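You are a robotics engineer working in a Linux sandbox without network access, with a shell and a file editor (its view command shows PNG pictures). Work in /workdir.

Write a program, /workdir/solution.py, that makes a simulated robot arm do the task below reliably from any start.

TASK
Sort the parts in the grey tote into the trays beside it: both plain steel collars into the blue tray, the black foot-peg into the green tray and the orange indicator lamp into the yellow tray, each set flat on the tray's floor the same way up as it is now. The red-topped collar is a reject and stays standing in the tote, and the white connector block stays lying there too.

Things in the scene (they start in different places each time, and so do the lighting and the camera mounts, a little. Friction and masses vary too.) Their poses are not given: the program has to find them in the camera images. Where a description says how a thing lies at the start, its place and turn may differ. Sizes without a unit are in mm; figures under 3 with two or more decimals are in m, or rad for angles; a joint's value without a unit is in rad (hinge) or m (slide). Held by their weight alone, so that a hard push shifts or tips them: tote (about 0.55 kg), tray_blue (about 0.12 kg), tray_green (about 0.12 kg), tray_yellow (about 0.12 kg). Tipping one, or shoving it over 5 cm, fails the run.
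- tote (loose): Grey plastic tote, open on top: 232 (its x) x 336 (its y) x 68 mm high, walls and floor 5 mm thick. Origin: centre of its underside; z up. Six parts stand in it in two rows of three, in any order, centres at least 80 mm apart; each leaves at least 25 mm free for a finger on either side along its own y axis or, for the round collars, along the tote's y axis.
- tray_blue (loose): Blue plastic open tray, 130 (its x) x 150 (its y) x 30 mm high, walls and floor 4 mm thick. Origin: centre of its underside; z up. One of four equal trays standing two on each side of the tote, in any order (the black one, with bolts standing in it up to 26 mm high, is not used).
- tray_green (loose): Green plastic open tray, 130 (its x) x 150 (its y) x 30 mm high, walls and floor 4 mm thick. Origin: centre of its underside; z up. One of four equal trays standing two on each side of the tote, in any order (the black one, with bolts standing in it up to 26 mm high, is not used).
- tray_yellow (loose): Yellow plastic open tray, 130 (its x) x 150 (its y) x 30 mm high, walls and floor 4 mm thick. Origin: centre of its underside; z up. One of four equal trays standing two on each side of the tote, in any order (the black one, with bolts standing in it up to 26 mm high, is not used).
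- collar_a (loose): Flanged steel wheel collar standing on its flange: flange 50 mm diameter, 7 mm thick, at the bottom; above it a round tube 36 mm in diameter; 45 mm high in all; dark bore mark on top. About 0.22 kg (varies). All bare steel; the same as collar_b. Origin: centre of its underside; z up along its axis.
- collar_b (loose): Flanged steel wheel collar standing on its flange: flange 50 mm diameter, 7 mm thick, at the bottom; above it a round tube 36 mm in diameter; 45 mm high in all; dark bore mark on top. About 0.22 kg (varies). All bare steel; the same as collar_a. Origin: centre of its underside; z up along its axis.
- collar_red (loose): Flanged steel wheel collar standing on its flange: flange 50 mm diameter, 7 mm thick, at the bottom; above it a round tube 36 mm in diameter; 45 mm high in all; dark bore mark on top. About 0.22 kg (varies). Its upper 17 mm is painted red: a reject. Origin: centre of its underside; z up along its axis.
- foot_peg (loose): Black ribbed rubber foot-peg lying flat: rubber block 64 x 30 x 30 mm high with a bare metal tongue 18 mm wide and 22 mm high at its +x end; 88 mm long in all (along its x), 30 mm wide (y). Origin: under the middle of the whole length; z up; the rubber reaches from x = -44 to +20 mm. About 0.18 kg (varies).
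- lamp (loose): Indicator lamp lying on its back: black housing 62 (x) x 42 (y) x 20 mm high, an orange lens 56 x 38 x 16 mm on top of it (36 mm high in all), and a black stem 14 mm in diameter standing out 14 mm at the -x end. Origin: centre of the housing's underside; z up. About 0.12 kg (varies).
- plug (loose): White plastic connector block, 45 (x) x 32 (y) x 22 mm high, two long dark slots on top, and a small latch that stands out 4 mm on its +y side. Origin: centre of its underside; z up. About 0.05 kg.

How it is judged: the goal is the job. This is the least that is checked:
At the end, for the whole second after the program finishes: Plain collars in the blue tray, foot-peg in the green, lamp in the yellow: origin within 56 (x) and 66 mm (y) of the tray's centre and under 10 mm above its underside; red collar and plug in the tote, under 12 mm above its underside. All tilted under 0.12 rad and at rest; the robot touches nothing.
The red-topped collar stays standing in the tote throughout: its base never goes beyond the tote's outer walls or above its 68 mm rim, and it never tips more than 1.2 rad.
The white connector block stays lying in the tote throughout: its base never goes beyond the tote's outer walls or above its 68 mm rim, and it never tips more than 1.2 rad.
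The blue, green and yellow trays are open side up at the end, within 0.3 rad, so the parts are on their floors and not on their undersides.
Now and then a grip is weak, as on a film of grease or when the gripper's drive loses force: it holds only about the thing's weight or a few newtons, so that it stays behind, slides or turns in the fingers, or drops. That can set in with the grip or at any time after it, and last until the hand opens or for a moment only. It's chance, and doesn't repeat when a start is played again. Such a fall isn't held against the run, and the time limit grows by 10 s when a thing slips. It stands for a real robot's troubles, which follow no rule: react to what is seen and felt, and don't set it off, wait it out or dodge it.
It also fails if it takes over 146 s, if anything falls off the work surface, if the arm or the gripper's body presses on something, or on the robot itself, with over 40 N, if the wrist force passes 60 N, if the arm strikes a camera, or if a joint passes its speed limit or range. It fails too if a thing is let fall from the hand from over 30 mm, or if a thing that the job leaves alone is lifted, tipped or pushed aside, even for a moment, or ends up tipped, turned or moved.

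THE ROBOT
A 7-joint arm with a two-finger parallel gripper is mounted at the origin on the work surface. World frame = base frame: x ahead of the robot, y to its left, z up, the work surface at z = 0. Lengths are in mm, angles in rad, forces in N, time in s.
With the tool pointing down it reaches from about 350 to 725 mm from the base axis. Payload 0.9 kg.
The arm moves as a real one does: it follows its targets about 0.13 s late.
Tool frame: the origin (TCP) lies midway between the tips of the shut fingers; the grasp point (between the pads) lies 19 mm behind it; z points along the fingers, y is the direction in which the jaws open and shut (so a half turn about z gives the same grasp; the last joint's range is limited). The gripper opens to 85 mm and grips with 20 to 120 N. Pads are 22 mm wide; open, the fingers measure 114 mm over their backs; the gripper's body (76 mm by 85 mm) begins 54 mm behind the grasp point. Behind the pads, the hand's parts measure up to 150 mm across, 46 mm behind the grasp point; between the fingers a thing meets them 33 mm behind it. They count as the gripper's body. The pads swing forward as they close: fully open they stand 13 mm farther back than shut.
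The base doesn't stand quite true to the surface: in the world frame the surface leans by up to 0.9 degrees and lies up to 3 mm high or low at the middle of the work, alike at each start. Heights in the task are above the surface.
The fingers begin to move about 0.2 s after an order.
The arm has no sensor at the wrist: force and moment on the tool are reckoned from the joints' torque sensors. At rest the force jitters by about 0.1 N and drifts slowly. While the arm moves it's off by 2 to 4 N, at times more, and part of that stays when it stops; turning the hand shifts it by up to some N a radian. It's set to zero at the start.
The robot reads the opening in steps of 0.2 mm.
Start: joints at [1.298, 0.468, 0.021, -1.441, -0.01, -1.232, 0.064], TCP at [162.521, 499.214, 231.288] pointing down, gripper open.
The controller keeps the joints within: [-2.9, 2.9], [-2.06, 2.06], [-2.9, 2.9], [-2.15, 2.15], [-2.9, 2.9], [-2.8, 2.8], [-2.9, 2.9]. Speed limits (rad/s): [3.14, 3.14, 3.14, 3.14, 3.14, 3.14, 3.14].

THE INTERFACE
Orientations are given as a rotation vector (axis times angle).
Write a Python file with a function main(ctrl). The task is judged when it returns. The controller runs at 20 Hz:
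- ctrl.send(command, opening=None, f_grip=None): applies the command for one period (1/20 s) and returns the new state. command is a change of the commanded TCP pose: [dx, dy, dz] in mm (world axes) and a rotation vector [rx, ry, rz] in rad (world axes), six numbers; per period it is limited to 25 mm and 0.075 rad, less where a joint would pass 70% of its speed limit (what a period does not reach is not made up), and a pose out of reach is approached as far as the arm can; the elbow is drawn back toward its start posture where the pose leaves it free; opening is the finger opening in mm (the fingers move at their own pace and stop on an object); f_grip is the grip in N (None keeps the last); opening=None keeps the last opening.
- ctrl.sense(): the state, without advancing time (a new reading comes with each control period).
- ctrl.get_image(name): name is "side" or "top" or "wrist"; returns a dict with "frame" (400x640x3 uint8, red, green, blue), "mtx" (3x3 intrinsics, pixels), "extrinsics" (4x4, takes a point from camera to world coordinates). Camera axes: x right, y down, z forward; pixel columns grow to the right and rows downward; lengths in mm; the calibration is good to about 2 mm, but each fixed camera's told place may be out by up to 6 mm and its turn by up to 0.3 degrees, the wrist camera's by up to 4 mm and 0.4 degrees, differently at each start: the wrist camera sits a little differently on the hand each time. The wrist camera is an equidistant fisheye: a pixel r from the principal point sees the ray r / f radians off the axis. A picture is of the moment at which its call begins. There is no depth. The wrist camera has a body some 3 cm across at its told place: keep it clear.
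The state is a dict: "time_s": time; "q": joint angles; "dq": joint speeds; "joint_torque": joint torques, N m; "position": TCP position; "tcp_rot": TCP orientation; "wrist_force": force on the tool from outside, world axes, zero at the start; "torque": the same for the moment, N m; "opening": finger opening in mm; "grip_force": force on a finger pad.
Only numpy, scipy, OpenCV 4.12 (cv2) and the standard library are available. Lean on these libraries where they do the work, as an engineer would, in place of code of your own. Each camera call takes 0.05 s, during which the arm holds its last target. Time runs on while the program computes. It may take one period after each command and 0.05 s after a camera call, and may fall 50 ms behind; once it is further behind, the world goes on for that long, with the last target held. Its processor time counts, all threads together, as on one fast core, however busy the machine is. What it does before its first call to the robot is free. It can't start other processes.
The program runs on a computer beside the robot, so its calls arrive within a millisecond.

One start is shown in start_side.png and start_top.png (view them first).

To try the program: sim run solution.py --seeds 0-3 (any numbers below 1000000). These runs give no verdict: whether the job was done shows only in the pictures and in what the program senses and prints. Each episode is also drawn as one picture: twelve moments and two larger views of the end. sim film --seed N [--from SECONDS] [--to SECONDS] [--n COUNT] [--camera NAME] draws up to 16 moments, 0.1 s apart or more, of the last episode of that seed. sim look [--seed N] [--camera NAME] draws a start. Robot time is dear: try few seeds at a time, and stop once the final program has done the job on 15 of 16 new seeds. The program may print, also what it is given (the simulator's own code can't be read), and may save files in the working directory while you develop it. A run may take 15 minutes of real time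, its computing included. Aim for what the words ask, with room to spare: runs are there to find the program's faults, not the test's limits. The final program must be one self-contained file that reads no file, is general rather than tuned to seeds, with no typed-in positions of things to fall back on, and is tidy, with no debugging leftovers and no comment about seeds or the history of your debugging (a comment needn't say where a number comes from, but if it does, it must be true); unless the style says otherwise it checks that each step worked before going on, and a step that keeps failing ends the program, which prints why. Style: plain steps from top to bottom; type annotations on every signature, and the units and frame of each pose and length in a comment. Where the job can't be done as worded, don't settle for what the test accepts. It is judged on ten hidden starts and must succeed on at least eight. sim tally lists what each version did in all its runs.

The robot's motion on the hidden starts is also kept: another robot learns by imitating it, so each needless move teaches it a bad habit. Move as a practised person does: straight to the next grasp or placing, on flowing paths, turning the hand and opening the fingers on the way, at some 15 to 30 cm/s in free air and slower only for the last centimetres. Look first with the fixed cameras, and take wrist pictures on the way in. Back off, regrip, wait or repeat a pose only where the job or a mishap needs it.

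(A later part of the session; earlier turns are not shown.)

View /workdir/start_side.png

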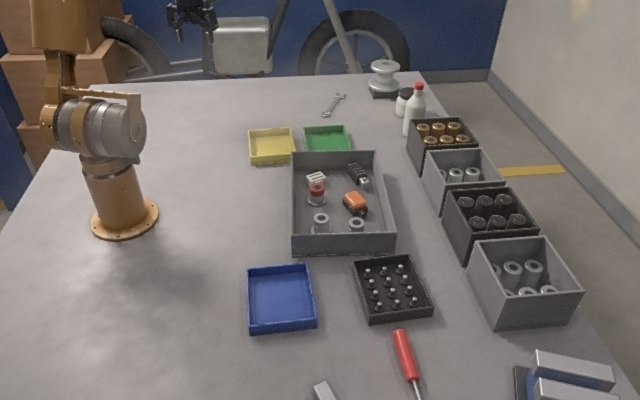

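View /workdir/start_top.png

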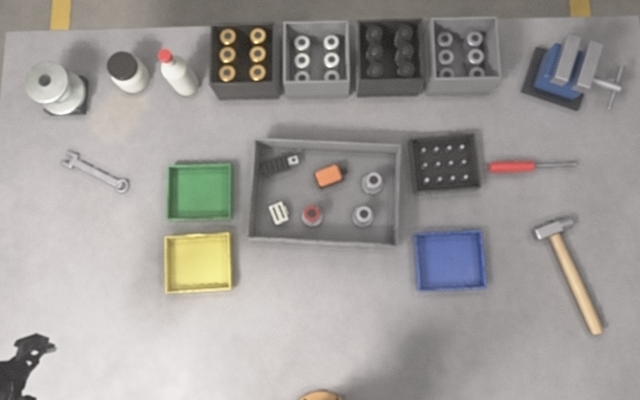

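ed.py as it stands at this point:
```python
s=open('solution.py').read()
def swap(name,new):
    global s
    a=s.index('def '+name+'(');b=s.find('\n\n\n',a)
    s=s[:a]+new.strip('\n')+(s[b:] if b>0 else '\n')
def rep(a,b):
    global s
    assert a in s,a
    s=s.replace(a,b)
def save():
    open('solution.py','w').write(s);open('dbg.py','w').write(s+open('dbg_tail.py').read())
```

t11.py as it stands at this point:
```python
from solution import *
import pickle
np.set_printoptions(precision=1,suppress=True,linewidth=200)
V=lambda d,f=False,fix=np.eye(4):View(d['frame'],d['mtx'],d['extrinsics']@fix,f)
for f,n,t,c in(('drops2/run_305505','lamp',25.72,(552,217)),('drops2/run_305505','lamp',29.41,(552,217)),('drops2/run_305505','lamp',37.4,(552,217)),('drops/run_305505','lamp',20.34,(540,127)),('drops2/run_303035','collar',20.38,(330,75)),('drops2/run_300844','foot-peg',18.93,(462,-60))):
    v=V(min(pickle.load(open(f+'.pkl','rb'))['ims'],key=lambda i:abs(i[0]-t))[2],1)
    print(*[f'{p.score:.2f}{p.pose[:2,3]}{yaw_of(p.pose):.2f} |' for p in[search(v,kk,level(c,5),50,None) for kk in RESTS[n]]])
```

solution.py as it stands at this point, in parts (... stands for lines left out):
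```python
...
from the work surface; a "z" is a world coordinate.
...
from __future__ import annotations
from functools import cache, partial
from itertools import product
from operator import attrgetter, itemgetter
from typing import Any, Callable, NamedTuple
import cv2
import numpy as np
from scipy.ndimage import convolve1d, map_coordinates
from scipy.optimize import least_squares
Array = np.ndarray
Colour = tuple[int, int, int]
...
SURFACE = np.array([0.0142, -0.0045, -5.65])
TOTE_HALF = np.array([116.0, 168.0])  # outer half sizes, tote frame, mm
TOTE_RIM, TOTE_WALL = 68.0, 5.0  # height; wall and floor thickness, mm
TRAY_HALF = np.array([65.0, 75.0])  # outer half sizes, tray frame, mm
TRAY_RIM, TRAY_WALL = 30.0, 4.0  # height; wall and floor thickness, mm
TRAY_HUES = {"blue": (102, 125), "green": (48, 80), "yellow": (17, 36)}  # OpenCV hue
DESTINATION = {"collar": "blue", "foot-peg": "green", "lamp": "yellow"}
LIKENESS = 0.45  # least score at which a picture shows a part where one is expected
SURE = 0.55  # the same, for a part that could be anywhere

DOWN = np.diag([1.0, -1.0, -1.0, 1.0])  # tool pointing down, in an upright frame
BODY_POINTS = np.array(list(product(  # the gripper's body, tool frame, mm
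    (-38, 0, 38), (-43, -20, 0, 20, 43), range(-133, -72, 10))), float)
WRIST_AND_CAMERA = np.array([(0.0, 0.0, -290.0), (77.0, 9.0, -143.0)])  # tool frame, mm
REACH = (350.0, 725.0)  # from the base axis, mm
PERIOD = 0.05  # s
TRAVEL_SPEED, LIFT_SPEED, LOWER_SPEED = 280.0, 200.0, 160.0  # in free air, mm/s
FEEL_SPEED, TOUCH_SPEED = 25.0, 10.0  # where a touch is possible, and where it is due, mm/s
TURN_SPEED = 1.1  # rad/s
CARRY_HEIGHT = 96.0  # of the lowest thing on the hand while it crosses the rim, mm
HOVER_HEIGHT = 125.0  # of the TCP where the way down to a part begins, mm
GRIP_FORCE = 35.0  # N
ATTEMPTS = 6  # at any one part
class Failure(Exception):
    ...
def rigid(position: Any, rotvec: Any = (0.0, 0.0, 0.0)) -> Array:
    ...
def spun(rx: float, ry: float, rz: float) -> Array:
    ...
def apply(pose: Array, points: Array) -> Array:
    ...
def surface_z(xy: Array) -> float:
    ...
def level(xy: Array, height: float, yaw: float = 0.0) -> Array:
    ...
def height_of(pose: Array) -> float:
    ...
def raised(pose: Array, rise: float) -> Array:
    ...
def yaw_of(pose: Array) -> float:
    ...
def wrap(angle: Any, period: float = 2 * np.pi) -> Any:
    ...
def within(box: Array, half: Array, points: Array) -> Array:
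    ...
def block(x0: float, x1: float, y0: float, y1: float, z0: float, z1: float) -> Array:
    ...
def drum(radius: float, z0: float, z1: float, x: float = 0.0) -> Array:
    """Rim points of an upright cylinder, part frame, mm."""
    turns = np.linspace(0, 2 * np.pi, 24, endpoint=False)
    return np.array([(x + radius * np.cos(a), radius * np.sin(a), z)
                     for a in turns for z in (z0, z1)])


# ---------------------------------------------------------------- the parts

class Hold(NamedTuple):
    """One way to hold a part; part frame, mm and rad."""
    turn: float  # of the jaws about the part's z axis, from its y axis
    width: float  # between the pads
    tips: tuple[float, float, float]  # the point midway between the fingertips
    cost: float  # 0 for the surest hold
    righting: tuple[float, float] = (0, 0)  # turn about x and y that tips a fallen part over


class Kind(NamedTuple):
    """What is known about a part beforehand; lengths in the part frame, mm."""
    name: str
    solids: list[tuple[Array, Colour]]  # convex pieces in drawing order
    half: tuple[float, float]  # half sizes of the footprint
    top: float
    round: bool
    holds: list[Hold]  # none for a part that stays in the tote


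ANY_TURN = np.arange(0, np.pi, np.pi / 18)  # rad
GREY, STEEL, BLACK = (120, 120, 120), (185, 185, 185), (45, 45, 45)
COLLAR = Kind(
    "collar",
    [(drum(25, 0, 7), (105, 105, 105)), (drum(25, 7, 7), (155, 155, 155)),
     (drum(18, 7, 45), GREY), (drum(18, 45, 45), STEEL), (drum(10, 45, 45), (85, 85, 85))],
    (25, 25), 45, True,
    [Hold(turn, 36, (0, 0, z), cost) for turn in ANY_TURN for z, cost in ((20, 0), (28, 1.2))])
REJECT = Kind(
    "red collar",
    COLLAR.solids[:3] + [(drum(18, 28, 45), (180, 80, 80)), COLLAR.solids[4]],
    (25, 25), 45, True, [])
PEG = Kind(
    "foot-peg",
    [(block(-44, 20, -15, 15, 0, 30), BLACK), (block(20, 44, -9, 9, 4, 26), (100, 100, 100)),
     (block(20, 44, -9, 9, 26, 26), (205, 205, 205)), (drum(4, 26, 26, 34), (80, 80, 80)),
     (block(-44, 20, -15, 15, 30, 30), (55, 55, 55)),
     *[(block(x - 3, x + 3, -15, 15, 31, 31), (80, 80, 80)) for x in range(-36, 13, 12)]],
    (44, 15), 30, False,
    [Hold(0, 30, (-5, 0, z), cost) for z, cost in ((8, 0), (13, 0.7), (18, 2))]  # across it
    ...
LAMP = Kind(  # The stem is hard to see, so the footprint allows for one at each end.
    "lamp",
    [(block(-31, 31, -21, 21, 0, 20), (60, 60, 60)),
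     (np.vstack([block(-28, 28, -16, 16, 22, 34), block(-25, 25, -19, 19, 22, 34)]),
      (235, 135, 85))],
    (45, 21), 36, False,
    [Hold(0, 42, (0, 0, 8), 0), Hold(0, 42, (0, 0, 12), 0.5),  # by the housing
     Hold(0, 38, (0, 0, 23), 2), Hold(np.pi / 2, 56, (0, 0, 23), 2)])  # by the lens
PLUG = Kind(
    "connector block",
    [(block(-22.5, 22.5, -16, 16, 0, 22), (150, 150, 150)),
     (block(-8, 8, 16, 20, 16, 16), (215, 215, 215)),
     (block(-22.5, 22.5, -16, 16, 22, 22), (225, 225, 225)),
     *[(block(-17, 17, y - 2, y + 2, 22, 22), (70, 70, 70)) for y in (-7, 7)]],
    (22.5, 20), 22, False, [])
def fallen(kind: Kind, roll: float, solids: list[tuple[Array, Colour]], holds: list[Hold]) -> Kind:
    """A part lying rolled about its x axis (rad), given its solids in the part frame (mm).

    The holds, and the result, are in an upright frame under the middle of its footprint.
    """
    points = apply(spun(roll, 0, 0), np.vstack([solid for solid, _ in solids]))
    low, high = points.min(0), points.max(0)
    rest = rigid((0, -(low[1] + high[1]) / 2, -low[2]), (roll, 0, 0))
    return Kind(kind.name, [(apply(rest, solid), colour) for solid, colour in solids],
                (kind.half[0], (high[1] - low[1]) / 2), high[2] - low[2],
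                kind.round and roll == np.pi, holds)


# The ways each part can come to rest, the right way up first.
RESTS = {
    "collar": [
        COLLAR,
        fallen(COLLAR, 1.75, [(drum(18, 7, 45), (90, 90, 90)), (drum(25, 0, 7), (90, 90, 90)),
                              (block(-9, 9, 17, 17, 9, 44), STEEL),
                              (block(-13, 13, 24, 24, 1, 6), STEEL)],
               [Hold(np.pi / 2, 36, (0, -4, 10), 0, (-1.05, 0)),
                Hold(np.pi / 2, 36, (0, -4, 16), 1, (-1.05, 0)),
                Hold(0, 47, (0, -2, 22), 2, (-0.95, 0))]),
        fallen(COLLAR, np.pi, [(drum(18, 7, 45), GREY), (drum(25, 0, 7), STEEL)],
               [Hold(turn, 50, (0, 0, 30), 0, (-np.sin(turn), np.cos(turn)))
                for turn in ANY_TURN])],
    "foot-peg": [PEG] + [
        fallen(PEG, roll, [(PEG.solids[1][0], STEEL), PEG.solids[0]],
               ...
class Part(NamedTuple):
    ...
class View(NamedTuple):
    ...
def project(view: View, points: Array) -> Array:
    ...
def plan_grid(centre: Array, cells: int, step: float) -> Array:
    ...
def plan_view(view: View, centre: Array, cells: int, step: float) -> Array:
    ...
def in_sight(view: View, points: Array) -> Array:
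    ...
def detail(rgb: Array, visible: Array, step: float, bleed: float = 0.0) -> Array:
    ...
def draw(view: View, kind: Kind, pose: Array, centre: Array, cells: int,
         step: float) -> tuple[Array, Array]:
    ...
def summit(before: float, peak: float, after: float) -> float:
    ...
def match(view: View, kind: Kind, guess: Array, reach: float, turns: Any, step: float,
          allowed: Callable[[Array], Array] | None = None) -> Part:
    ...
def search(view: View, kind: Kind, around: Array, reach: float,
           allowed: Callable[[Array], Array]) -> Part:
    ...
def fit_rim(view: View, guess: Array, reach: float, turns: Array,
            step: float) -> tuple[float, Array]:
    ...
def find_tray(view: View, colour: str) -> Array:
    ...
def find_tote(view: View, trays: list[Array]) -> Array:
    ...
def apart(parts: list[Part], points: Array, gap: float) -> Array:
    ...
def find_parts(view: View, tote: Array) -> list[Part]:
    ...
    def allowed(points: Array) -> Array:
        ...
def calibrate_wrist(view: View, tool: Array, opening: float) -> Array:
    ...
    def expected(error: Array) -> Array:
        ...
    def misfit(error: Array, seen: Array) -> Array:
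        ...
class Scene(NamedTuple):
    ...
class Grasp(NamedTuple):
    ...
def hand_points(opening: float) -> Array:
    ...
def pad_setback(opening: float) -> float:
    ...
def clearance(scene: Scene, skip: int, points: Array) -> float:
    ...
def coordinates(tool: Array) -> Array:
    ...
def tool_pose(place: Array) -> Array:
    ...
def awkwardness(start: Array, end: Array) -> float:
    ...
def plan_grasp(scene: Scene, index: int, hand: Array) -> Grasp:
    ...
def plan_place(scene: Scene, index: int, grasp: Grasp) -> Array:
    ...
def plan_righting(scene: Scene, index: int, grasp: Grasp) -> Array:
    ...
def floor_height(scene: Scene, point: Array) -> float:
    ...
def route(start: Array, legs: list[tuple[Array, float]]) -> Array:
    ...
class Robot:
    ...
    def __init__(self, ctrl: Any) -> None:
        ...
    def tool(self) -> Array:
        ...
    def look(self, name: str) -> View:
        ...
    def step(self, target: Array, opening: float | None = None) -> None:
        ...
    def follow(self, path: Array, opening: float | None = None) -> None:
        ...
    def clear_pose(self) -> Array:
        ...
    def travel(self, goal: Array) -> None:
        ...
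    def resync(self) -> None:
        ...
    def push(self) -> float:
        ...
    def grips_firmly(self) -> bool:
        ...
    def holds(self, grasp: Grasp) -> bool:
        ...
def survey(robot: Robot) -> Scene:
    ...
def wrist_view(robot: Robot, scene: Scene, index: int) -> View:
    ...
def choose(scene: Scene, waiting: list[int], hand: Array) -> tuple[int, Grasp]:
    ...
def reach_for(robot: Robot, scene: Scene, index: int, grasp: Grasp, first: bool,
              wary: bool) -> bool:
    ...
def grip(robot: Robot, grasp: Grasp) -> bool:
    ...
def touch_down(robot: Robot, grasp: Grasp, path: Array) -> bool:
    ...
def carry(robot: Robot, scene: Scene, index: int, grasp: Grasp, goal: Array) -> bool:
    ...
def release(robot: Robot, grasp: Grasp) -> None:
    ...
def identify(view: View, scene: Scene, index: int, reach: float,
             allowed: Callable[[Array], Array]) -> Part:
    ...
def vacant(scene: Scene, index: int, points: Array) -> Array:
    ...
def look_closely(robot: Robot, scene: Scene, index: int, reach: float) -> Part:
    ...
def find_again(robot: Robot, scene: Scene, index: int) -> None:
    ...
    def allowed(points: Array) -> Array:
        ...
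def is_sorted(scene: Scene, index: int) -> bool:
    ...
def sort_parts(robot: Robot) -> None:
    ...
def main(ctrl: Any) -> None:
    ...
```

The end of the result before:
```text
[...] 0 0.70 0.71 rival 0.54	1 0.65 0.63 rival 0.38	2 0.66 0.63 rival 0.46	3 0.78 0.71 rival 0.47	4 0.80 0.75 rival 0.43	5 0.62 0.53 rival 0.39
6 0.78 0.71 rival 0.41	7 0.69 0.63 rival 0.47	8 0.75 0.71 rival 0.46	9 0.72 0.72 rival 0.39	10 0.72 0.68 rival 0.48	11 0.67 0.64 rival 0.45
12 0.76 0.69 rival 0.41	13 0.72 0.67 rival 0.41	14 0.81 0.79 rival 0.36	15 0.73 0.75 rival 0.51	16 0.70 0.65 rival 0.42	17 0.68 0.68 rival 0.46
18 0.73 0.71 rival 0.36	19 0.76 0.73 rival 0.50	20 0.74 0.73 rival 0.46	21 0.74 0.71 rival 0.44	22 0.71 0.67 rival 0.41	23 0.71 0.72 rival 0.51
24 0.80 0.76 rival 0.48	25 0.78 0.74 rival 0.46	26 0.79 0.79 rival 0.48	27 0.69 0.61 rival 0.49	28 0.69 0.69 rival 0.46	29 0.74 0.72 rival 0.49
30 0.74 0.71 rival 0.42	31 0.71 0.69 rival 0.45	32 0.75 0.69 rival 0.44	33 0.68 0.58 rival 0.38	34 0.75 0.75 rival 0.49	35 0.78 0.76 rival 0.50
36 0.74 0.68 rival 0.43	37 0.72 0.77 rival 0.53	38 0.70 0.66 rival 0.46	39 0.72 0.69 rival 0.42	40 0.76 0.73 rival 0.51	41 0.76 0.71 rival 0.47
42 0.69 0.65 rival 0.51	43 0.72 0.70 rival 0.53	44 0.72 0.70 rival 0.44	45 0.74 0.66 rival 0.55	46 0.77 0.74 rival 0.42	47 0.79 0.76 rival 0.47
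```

```bash
cd /workdir; python3 - <<'E'
from ed import *
rep("LIKENESS = 0.45","LIKENESS = 0.4")
rep("GREY, STEEL, BLACK =","RIBS = range(-36, 13, 12)  # x of the foot-peg's ribs, part frame, mm\nGREY, STEEL, BLACK =");rep("for x in range(-36, 13, 12)","for x in RIBS")
rep("[(PEG.solids[1][0], STEEL), PEG.solids[0]],","[(PEG.solids[1][0], STEEL), PEG.solids[0],\n                           *[(block(x - 3, x + 3, -15, 15, 29, 32), BLACK) for x in RIBS]],")
save()
E
cat > t11.py <<'E'
from solution import *
import pickle
V=lambda d,f=False,fix=np.eye(4):View(d['frame'],d['mtx'],d['extrinsics']@fix,f)
for k,t,c in((305051,26.29,(501,-110)),(305051,42.91,(325,-78)),(305051,59.73,(332,42)),(305051,71.82,(330,-158)),(305051,81.3,(330,-158)),(300440,27.69,(577,-181))):
    v=V(min(pickle.load(open(f'drops3/run_{k}.pkl','rb'))['ims'],key=lambda i:abs(i[0]-t))[2],1)
    print(*[f'{p.score:.2f}' for p in[search(v,kk,level(c,3),22,None) for kk in RESTS['foot-peg']]])
E
python3 t11.py; awk 'length>100{print FILENAME": "FNR}' solution.py; wc -l solution.py; sed -n '1,/^# -* seeing/p' solution.py;  sed -n '/^# -* planning/,/^# -* the robot/p' solution.py; sed -n '/^def release/,$p' solution.py
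```

```text
0.68 0.83 0.81 0.83
0.62 0.77 0.76 0.79
0.65 0.74 0.74 0.80
0.62 0.72 0.75 0.78
0.83 0.62 0.62 0.68
0.53 0.59 0.59 0.65
996 solution.py
"""Sort two plain collars, a foot-peg and a lamp from the tote into their trays.

Lengths are in mm, angles in rad, forces in N and times in s. Poses are in the
world (base) frame unless a comment names another one. A "height" is measured
from the work surface; a "z" is a world coordinate.
"""
from __future__ import annotations

from functools import cache, partial
from itertools import product
from operator import attrgetter, itemgetter
from typing import Any, Callable, NamedTuple

import cv2
import numpy as np
from scipy.ndimage import convolve1d, map_coordinates
from scipy.optimize import least_squares

Array = np.ndarray
Colour = tuple[int, int, int]

# ---------------------------------------------------------------- the cell

# How the base stands to the surface, measured by touch: z = SURFACE . (x, y, 1), world, mm.
SURFACE = np.array([0.0142, -0.0045, -5.65])
TOTE_HALF = np.array([116.0, 168.0])  # outer half sizes, tote frame, mm
TOTE_RIM, TOTE_WALL = 68.0, 5.0  # height; wall and floor thickness, mm
TRAY_HALF = np.array([65.0, 75.0])  # outer half sizes, tray frame, mm
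TRAY_RIM, TRAY_WALL = 30.0, 4.0  # height; wall and floor thickness, mm
TRAY_HUES = {"blue": (102, 125), "green": (48, 80), "yellow": (17, 36)}  # OpenCV hue
DESTINATION = {"collar": "blue", "foot-peg": "green", "lamp": "yellow"}
LIKENESS = 0.4  # least score at which a picture shows a part where one is expected
SURE = 0.55  # the same, for a part that could be anywhere

DOWN = np.diag([1.0, -1.0, -1.0, 1.0])  # tool pointing down, in an upright frame
BODY_POINTS = np.array(list(product(  # the gripper's body, tool frame, mm
    (-38, 0, 38), (-43, -20, 0, 20, 43), range(-133, -72, 10))), float)
WRIST_AND_CAMERA = np.array([(0.0, 0.0, -290.0), (77.0, 9.0, -143.0)])  # tool frame, mm
REACH = (350.0, 725.0)  # from the base axis, mm
PERIOD = 0.05  # s
TRAVEL_SPEED, LIFT_SPEED, LOWER_SPEED = 280.0, 200.0, 160.0  # in free air, mm/s
FEEL_SPEED, TOUCH_SPEED = 25.0, 10.0  # where a touch is possible, and where it is due, mm/s
TURN_SPEED = 1.1  # rad/s
CARRY_HEIGHT = 96.0  # of the lowest thing on the hand while it crosses the rim, mm
HOVER_HEIGHT = 125.0  # of the TCP where the way down to a part begins, mm
GRIP_FORCE = 35.0  # N
ATTEMPTS = 6  # at any one part


class Failure(Exception):
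    """A step that could not be done; it ends the program."""


# ---------------------------------------------------------------- geometry

def rigid(position: Any, rotvec: Any = (0.0, 0.0, 0.0)) -> Array:
    """4x4 pose from a position (mm) and a rotation vector (rad) in one frame."""
    pose = np.eye(4)
    pose[:3, :3] = cv2.Rodrigues(np.asarray(rotvec, float))[0]
    pose[:3, 3] = position
    return pose


def spun(rx: float, ry: float, rz: float) -> Array:
    """4x4 pose of a pure turn, given as a rotation vector (rad)."""
    return rigid((0, 0, 0), (rx, ry, rz))


def apply(pose: Array, points: Array) -> Array:
    """Take points (..., 3; mm) from a pose's own frame to its parent frame."""
    return points @ pose[:3, :3].T + pose[:3, 3]


def surface_z(xy: Array) -> float:
    """World z (mm) of the work surface under a world point (mm)."""
    return float(SURFACE @ (xy[0], xy[1], 1.0))


def level(xy: Array, height: float, yaw: float = 0.0) -> Array:
    """World pose square to the surface, at xy (mm) and a height (mm), turned by yaw (rad)."""
    lean = (SURFACE[1], -SURFACE[0], 0.0)
    return rigid((xy[0], xy[1], surface_z(xy) + height), lean) @ spun(0, 0, yaw)


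def height_of(pose: Array) -> float:
    """Height (mm) of a world pose above the surface."""
    return float(pose[2, 3]) - surface_z(pose[:2, 3])


def raised(pose: Array, rise: float) -> Array:
    """A world pose moved straight up by rise (mm)."""
    return rigid((0, 0, rise)) @ pose


def yaw_of(pose: Array) -> float:
    """Heading (rad) of a pose's x axis in its parent frame."""
    return float(np.arctan2(pose[1, 0], pose[0, 0]))


def wrap(angle: Any, period: float = 2 * np.pi) -> Any:
    """The equivalent angle (rad) nearest to zero."""
    return (angle + period / 2) % period - period / 2


def within(box: Array, half: Array, points: Array) -> Array:
    """Which world points (..., 3; mm) are over a box of these half sizes (mm) at a world pose."""
    return (np.abs(apply(np.linalg.inv(box), points)[..., :2]) < half).all(-1)


def block(x0: float, x1: float, y0: float, y1: float, z0: float, z1: float) -> Array:
    """Corners of a box, part frame, mm."""
    return np.array([(x, y, z) for x in (x0, x1) for y in (y0, y1) for z in (z0, z1)], float)


def drum(radius: float, z0: float, z1: float, x: float = 0.0) -> Array:
    """Rim points of an upright cylinder, part frame, mm."""
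    turns = np.linspace(0, 2 * np.pi, 24, endpoint=False)
    return np.array([(x + radius * np.cos(a), radius * np.sin(a), z)
                     for a in turns for z in (z0, z1)])


# ---------------------------------------------------------------- the parts

class Hold(NamedTuple):
    """One way to hold a part; part frame, mm and rad."""
    turn: float  # of the jaws about the part's z axis, from its y axis
    width: float  # between the pads
    tips: tuple[float, float, float]  # the point midway between the fingertips
    cost: float  # 0 for the surest hold
    righting: tuple[float, float] = (0, 0)  # turn about x and y that tips a fallen part over


class Kind(NamedTuple):
    """What is known about a part beforehand; lengths in the part frame, mm."""
    name: str
    solids: list[tuple[Array, Colour]]  # convex pieces in drawing order
    half: tuple[float, float]  # half sizes of the footprint
    top: float
    round: bool
    holds: list[Hold]  # none for a part that stays in the tote


ANY_TURN = np.arange(0, np.pi, np.pi / 18)  # rad
RIBS = range(-36, 13, 12)  # x of the foot-peg's ribs, part frame, mm
GREY, STEEL, BLACK = (120, 120, 120), (185, 185, 185), (45, 45, 45)
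COLLAR = Kind(
    "collar",
    [(drum(25, 0, 7), (105, 105, 105)), (drum(25, 7, 7), (155, 155, 155)),
     (drum(18, 7, 45), GREY), (drum(18, 45, 45), STEEL), (drum(10, 45, 45), (85, 85, 85))],
    (25, 25), 45, True,
    [Hold(turn, 36, (0, 0, z), cost) for turn in ANY_TURN for z, cost in ((20, 0), (28, 1.2))])
REJECT = Kind(
    "red collar",
    COLLAR.solids[:3] + [(drum(18, 28, 45), (180, 80, 80)), COLLAR.solids[4]],
    (25, 25), 45, True, [])
PEG = Kind(
    "foot-peg",
    [(block(-44, 20, -15, 15, 0, 30), BLACK), (block(20, 44, -9, 9, 4, 26), (100, 100, 100)),
     (block(20, 44, -9, 9, 26, 26), (205, 205, 205)), (drum(4, 26, 26, 34), (80, 80, 80)),
     (block(-44, 20, -15, 15, 30, 30), (55, 55, 55)),
     *[(block(x - 3, x + 3, -15, 15, 31, 31), (80, 80, 80)) for x in RIBS]],
    (44, 15), 30, False,
    [Hold(0, 30, (-5, 0, z), cost) for z, cost in ((8, 0), (13, 0.7), (18, 2))]  # across it
    + [Hold(np.pi / 2, 64, (-12, y, 25), 6 + abs(y) / 4) for y in (-4, 0, 4)])  # by its ends
LAMP = Kind(  # The stem is hard to see, so the footprint allows for one at each end.
    "lamp",
    [(block(-31, 31, -21, 21, 0, 20), (60, 60, 60)),
     (np.vstack([block(-28, 28, -16, 16, 22, 34), block(-25, 25, -19, 19, 22, 34)]),
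      (235, 135, 85))],
    (45, 21), 36, False,
    [Hold(0, 42, (0, 0, 8), 0), Hold(0, 42, (0, 0, 12), 0.5),  # by the housing
     Hold(0, 38, (0, 0, 23), 2), Hold(np.pi / 2, 56, (0, 0, 23), 2)])  # by the lens
PLUG = Kind(
    "connector block",
    [(block(-22.5, 22.5, -16, 16, 0, 22), (150, 150, 150)),
     (block(-8, 8, 16, 20, 16, 16), (215, 215, 215)),
     (block(-22.5, 22.5, -16, 16, 22, 22), (225, 225, 225)),
     *[(block(-17, 17, y - 2, y + 2, 22, 22), (70, 70, 70)) for y in (-7, 7)]],
    (22.5, 20), 22, False, [])



def fallen(kind: Kind, roll: float, solids: list[tuple[Array, Colour]], holds: list[Hold]) -> Kind:
    """A part lying rolled about its x axis (rad), given its solids in the part frame (mm).

    The holds, and the result, are in an upright frame under the middle of its footprint.
    """
    points = apply(spun(roll, 0, 0), np.vstack([solid for solid, _ in solids]))
    low, high = points.min(0), points.max(0)
    rest = rigid((0, -(low[1] + high[1]) / 2, -low[2]), (roll, 0, 0))
    return Kind(kind.name, [(apply(rest, solid), colour) for solid, colour in solids],
                (kind.half[0], (high[1] - low[1]) / 2), high[2] - low[2],
                kind.round and roll == np.pi, holds)


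# The ways each part can come to rest, the right way up first.
RESTS = {
    "collar": [
        COLLAR,
        fallen(COLLAR, 1.75, [(drum(18, 7, 45), (90, 90, 90)), (drum(25, 0, 7), (90, 90, 90)),
                              (block(-9, 9, 17, 17, 9, 44), STEEL),
                              (block(-13, 13, 24, 24, 1, 6), STEEL)],
               [Hold(np.pi / 2, 36, (0, -4, 10), 0, (-1.05, 0)),
                Hold(np.pi / 2, 36, (0, -4, 16), 1, (-1.05, 0)),
                Hold(0, 47, (0, -2, 22), 2, (-0.95, 0))]),
        fallen(COLLAR, np.pi, [(drum(18, 7, 45), GREY), (drum(25, 0, 7), STEEL)],
               [Hold(turn, 50, (0, 0, 30), 0, (-np.sin(turn), np.cos(turn)))
                for turn in ANY_TURN])],
    "foot-peg": [PEG] + [
        fallen(PEG, roll, [(PEG.solids[1][0], STEEL), PEG.solids[0],
                           *[(block(x - 3, x + 3, -15, 15, 29, 32), BLACK) for x in RIBS]],
               [Hold(0, 30, (-5, 0, 20), 0, (-0.95 * np.sign(roll), 0))])
        for roll in (-np.pi / 2, np.pi / 2, np.pi)],
    "lamp": [LAMP] + [
        fallen(LAMP, roll, [(block(-27, 27, -18, 18, 20, 36), LAMP.solids[1][1]), LAMP.solids[0]],
               [Hold(0, width, (0, 0, 24), 0, (-0.95 * np.sign(roll), 0))])
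        for roll, width in ((-np.pi / 2, 36), (np.pi / 2, 36), (np.pi, 42))],
}


class Part(NamedTuple):
    kind: Kind
    pose: Array  # part frame to world, mm
    score: float  # likeness of the picture to the model, at most 1


# ---------------------------------------------------------------- seeing
# ---------------------------------------------------------------- planning

class Scene(NamedTuple):
    """Where things are; world poses, mm."""
    tote: Array
    trays: dict[str, Array]
    parts: list[Part]
    picture: Array  # what the top camera saw at the start


class Grasp(NamedTuple):
    tool: Array  # tool frame to part frame, mm
    hold: Hold
    opening: float  # on the way in and out, mm
    room: float  # between the open hand and the nearest other thing, mm
    cost: float


@cache
def hand_points(opening: float) -> Array:
    """The point between the pads, then the hand's outline at an opening (mm); tool frame, mm."""
    # From the tip backward: a finger's thickness behind its pad's face, and its half width.
    back = np.arange(0.0, 100.0, 4.0)
    thick = np.interp(back, (0, 10, 13, 48, 55, 100), (8, 8, 12, 32, 33, 48))
    wide = np.interp(back, (0, 30, 40), (11, 11, 14))
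    edges = [(wide, thick), (0 * wide, thick), (np.where(back < 38, 11, 20), 0 * thick)]
    fingers = [np.c_[sx * x, sy * (opening / 2 + y), -back - pad_setback(opening)]
               for (x, y), sx, sy in product(edges, (-1, 1), (-1, 1))]
    return np.vstack([(0, 0, -20), *fingers, BODY_POINTS])


def pad_setback(opening: float) -> float:
    """How far (mm) the fingertips stand behind the TCP at an opening (mm)."""
    return 57.0 - float(np.sqrt(57.2 ** 2 - (opening / 2 - 5.6) ** 2))


def clearance(scene: Scene, skip: int, points: Array) -> float:
    """Least distance (mm) from world points (mm) to any wall, or any part but number `skip`.

    Each wall counts as solid on the side away from the first point.
    """
    gaps = []  # per obstacle: how far each point is beside it and above it
    boxes = [(scene.tote, TOTE_HALF, TOTE_RIM, TOTE_WALL)]
    boxes += [(tray, TRAY_HALF, TRAY_RIM, TRAY_WALL) for tray in scene.trays.values()]
    for pose, half, rim, wall in boxes:
        x, y, z = apply(np.linalg.inv(pose), points).T
        outside = np.maximum(np.abs(x) - half[0], np.abs(y) - half[1])
        gaps.append((outside if outside[0] > -wall / 2 else -wall - outside, z - rim))
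    for kind, pose, _ in scene.parts[:skip] + scene.parts[skip + 1:]:
        x, y, z = apply(np.linalg.inv(pose), points).T
        if kind.round:
            gaps += [(np.hypot(x, y) - radius, np.abs(z - top / 2) - top / 2)
                     for radius, top in ((25, 7), (18, 45))]
        else:
            gaps.append((np.maximum(np.abs(x) - kind.half[0], np.abs(y) - kind.half[1]),
                         np.abs(z - kind.top / 2) - kind.top / 2))
    beside, above = np.swapaxes(gaps, 0, 1)
    corner = (beside > 0) & (above > 0)
    return float(np.where(corner, np.hypot(beside, above), np.maximum(beside, above)).min())


def coordinates(tool: Array) -> Array:
    """A world tool pose as x, y, z (mm), tilt about x and y, and heading (rad).

    The heading is counted from the direction away from the base, as the last joint counts it.
    """
    axis = np.array([tool[1, 2], -tool[0, 2], 0.0])
    tilt = axis / np.sinc(np.arccos(np.clip(-tool[2, 2], -1, 1)) / np.pi)
    outward = np.arctan2(tool[1, 3], tool[0, 3])
    return np.r_[tool[:3, 3], tilt[:2], outward + wrap(yaw_of(spun(*-tilt) @ tool) - outward)]


def tool_pose(place: Array) -> Array:
    """The world tool pose (mm) with these coordinates."""
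    return rigid(place[:3], (*place[3:5], 0)) @ spun(0, 0, place[5]) @ DOWN


def awkwardness(start: Array, end: Array) -> float:
    """Cost of taking the hand from one world pose (mm) to another.

    It counts the turn, the nearness of the arm's limits, and the camera's swinging out
    beyond the work area, where tall things stand.
    """
    heading = coordinates(end)[5]
    twist = abs(heading - np.arctan2(end[1, 3], end[0, 3]))
    wrist, camera = np.linalg.norm(apply(end, WRIST_AND_CAMERA)[:, :2], axis=1)
    beyond = max(0.0, REACH[0] + 30 - wrist, wrist - REACH[1] + 15, (camera - REACH[1]) / 3)
    return 0.6 * abs(heading - coordinates(start)[5]) + 10 * max(0.0, twist - 1.9) + beyond / 5


def plan_grasp(scene: Scene, index: int, hand: Array) -> Grasp:
    """The plainest grasp of a part that keeps clear of its surroundings.

    The hand, now at the world pose `hand` (mm), leans only where a wall leaves it no room.
    """
    kind, pose, _ = scene.parts[index]
    # Leans about the jaws' axis and across it, rad.
    pitches = (0, -0.2, 0.2) if kind.round else (0, -0.2, 0.2, -0.4, 0.4)
    rolls = (0,) if kind.round else (0, -0.08, 0.08, -0.16, 0.16, -0.24, 0.24)
    options = sorted((hold.cost + 3 * abs(pitch) + 20 * abs(roll), hold, pitch, roll)
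                     for hold, pitch, roll in product(kind.holds, pitches, rolls)
                     if roll == 0 or hold.width < 50)
    best = Grasp(DOWN, kind.holds[0], 0, 0, np.inf)
    for cost, hold, pitch, roll in options:
        if cost > best.cost:
            break
        opening = hold.width + (14 if kind.round else 9)
        tool = (rigid(hold.tips, (0, 0, hold.turn)) @ spun(roll, 0, 0) @ rigid((0, 0, 6))
                @ spun(0, pitch, 0) @ DOWN
                @ rigid((0, 0, 6 - 8 * abs(pitch) + pad_setback(hold.width))))
        cost, tool = min(((cost + awkwardness(hand, pose @ either), either)
                          for either in (tool, tool @ spun(0, 0, np.pi))), key=itemgetter(0))
        if cost > best.cost:
            continue
        room = clearance(scene, index, apply(pose @ tool, hand_points(opening)))
        cost += 1.5 * max(0.0, 4 - room) + 0.2 * max(0.0, 10 - room)
        if cost < best.cost and room > -2:  # as a last resort, a knuckle may brush the rim
            best = Grasp(tool, hold, opening, room, cost)
    return best


def plan_place(scene: Scene, index: int, grasp: Grasp) -> Array:
    """World pose (mm) for a part in its tray: room all round, for the least turn of the hand."""
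    kind, pose, _ = scene.parts[index]
    tray = scene.trays[DESTINATION[kind.name]]
    # Tray frame, mm: a collar goes toward a corner, which leaves room for the other one.
    spots = list(product((-20, 20), (-29, 29))) if kind.round else [(0, 0)]
    load = np.vstack([apply(grasp.tool, hand_points(grasp.opening)), kind.solids[0][0]])
    best = (np.inf, 0.0, tray)
    for turn, spot in product(sorted(np.arange(-6, 7) * 0.35, key=abs), spots):
        if 0.6 * abs(turn) > best[0]:
            break
        goal = level(apply(tray, np.r_[spot, 0]), TRAY_WALL, yaw_of(pose) + turn)
        room = clearance(scene, index, apply(goal, load))
        cost = 0.25 * max(0.0, 14 - room) + awkwardness(pose @ grasp.tool, goal @ grasp.tool)
        best = min(best, (cost, room, goal), key=itemgetter(0))
    if best[1] < 0:
        raise Failure(f"there is no room for the {kind.name} in its tray")
    return best[2]


def plan_righting(scene: Scene, index: int, grasp: Grasp) -> Array:
    """World pose (mm) on the bare surface at which a fallen part is past its balance point.

    The place is between the tote and the base, and the hand leans along the tote's side.
    """
    kind, pose, _ = scene.parts[index]
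    tip = spun(*grasp.hold.righting, 0)
    corners = np.vstack([solid for solid, _ in kind.solids])
    load = np.vstack([apply(grasp.tool, hand_points(grasp.opening)), corners])
    lean = np.arctan2(tip[1, 2], tip[0, 2])  # which way the hand goes, part frame
    options = []
    for side, along in product((-1, 1), (-100, -50, 0, 50, 100)):
        spot = apply(scene.tote, np.array([-TOTE_HALF[0] - 90, along, 0]))
        goal = level(spot, -apply(tip, corners)[:, 2].min(),
                     yaw_of(scene.tote) + side * np.pi / 2 - lean) @ tip
        tool = goal @ grasp.tool
        camera = apply(tool, WRIST_AND_CAMERA)[1]
        room = min(clearance(scene, index, apply(goal, load)), camera[2] - surface_z(camera) - 15,
                   clearance(scene, index, np.array([spot, camera])) - 20)
        if room > 8:
            cost = awkwardness(pose @ grasp.tool, tool) + side * along / 100
            options.append((cost, goal))
    if not options:
        raise Failure(f"there is no room to turn the {kind.name} the right way up")
    return min(options, key=itemgetter(0))[1]


def floor_height(scene: Scene, point: Array) -> float:
    """Height (mm) of whatever floor is under a world point (mm)."""
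    if within(scene.tote, TOTE_HALF, point):
        return TOTE_WALL
    return TRAY_WALL * any(within(tray, TRAY_HALF, point) for tray in scene.trays.values())


def route(start: Array, legs: list[tuple[Array, float]]) -> Array:
    """Tool coordinates, one row a period, through (world pose in mm, speed in mm/s) legs.

    A running average rounds the corners and eases the start and the stop.
    """
    places = np.array([coordinates(start)] + [coordinates(pose) for pose, _ in legs])
    steps = np.diff(places, axis=0)
    spans = np.maximum(np.linalg.norm(steps[:, :3], axis=1) / [speed for _, speed in legs],
                       np.linalg.norm(steps[:, 3:], axis=1) / TURN_SPEED)
    knots = np.r_[0, np.cumsum(spans + 1e-6)]
    times = np.arange(-3, knots[-1] / PERIOD + 5) * PERIOD
    sharp = np.column_stack([np.interp(times, knots, column) for column in places.T])
    window = np.hanning(11)[1:-1]
    return convolve1d(sharp, window / window.sum(), axis=0, mode="nearest")


# ---------------------------------------------------------------- the robot
def release(robot: Robot, grasp: Grasp) -> None:
    """Open the fingers until they are clear of the part."""
    opening = max(grasp.opening, robot.state["opening"] + 4 * robot.grips_firmly())  # mm
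    for _ in range(30):
        robot.step(robot.target, opening)
        if robot.state["opening"] > opening - 3 and robot.state["grip_force"] < 5:
            break
    else:
        raise Failure("the fingers do not open")
    if np.abs(robot.state["dq"]).max() < 0.1:
        robot.resync()
    if robot.target[2, 2] > -0.8:  # a hand that leans this far has to back out from the part
        robot.follow(route(robot.target, [(robot.target @ rigid((0, 0, -50)), 80)]))


def identify(view: View, scene: Scene, index: int, reach: float,
             allowed: Callable[[Array], Array]) -> Part:
    """Find a part, whichever way up, within reach (mm) of where it was last."""
    kind, last, _ = scene.parts[index]
    around = level(last[:2, 3], floor_height(scene, last[:3, 3]))
    return max((search(view, rest, around, reach, allowed) for rest in RESTS[kind.name]),
               key=attrgetter("score"))


def vacant(scene: Scene, index: int, points: Array) -> Array:
    """At which world points (..., 3; mm) a part could lie: off the walls and the other parts."""
    free = apart(scene.parts[:index] + scene.parts[index + 1:], points, 34)
    for box, half in [(scene.tote, TOTE_HALF), *product(scene.trays.values(), [TRAY_HALF])]:
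        free &= within(box, half - 16, points) | ~within(box, half + 12, points)
    return free & (np.linalg.norm(points[..., :2], axis=-1) < REACH[1] + 30)


def look_closely(robot: Robot, scene: Scene, index: int, reach: float) -> Part:
    """Find a part within reach (mm) of where it was last, with the wrist camera over that place."""
    above = level(scene.parts[index].pose[:2, 3], HOVER_HEIGHT, coordinates(robot.target)[5])
    robot.travel(above @ rigid((-40, 0, 0)) @ DOWN)
    view = wrist_view(robot, scene, index)
    return identify(view, scene, index, reach, partial(vacant, scene, index))


def find_again(robot: Robot, scene: Scene, index: int) -> None:
    """After a mishap, find where and which way up a part is, and what it has knocked aside."""
    if height_of(scene.parts[index].pose) < TOTE_RIM:  # it has not fallen far
        found = look_closely(robot, scene, index, 50)
        if found.score > SURE:
            scene.parts[index] = found
            return

    robot.travel(robot.home)
    view = robot.look("top")
    scene.trays.update({colour: find_tray(view, colour) for colour in TRAY_HUES})
    scene.tote[:] = fit_rim(view, scene.tote, 12, np.linspace(-0.06, 0.06, 21), 1.0)[1]
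    for other, part in enumerate(scene.parts):
        if other != index:
            now = search(view, part.kind, part.pose, 25, partial(vacant, scene, other))
            scene.parts[other] = now if now.score > SURE else part
    # A part that has moved is where the picture has changed, and not to the colour of a tray.
    hsv = cv2.cvtColor(view.rgb, cv2.COLOR_RGB2HSV)
    change = cv2.blur(cv2.absdiff(view.rgb, scene.picture).max(2), (13, 13))
    for low, high in TRAY_HUES.values():
        change[cv2.blur(cv2.inRange(hsv, (low, 90, 35), (high, 255, 255)), (13, 13)) > 80] = 0

    def allowed(points: Array) -> Array:
        pixels = project(view, points + (0, 0, 25)).astype(np.float32)
        changed = cv2.remap(change, pixels, None, cv2.INTER_LINEAR) > 15
        unmoved = ~apart([scene.parts[index]], points, 15)
        return (changed | unmoved) & vacant(scene, index, points)

    scene.parts[index] = identify(view, scene, index, 200, allowed)
    scene.parts[index] = found = look_closely(robot, scene, index, 22)
    if found.score < SURE:
        raise Failure(f"the {found.kind.name} has fallen and is not to be found on any floor")


def is_sorted(scene: Scene, index: int) -> bool:
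    """Whether a part stands the right way up in its tray, clear of the walls."""
    kind, pose, _ = scene.parts[index]
    tray = scene.trays[DESTINATION[kind.name]]
    corners = apply(pose, np.vstack([solid for solid, _ in kind.solids]))
    in_the_way = kind.round and np.linalg.norm(pose[:2, 3] - tray[:2, 3]) < 24  # of its twin
    return (kind is RESTS[kind.name][0] and not in_the_way
            and bool(within(tray, TRAY_HALF - TRAY_WALL + 1, corners).all()))


def sort_parts(robot: Robot) -> None:
    """Survey the scene, then take the parts to their trays one by one."""
    scene = survey(robot)
    attempts = {index: 0 for index, part in enumerate(scene.parts) if part.kind.holds}
    displaced: set[int] = set()
    first = True
    while attempts:
        index, grasp = choose(scene, list(attempts), robot.target)
        attempts[index] += 1
        if attempts[index] > ATTEMPTS:
            raise Failure(f"{ATTEMPTS} attempts at the {scene.parts[index].kind.name} have failed")
        before = scene.parts[index].pose[:2, 3]  # world, mm
        righting = any(grasp.hold.righting)
        plan = plan_righting if righting else plan_place
        wary = index in displaced or grasp.room < 2
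        placed = (reach_for(robot, scene, index, grasp, first, wary)
                  and grip(robot, grasp)
                  and carry(robot, scene, index, grasp, plan(scene, index, grasp)))
        release(robot, grasp)
        if righting or not placed:
            find_again(robot, scene, index)
            if np.linalg.norm(scene.parts[index].pose[:2, 3] - before) > 8:
                displaced.add(index)
        if is_sorted(scene, index):
            del attempts[index]
        first = False
    robot.follow(route(robot.target, [(robot.clear_pose(), LIFT_SPEED)]))


def main(ctrl: Any) -> None:
    """Do the job, or say why it could not be finished."""
    cv2.setNumThreads(1)
    try:
        sort_parts(Robot(ctrl))
    except Failure as failure:
        print(f"Stopped: {failure}.")
    else:
        print("All four parts are in their trays.")
```

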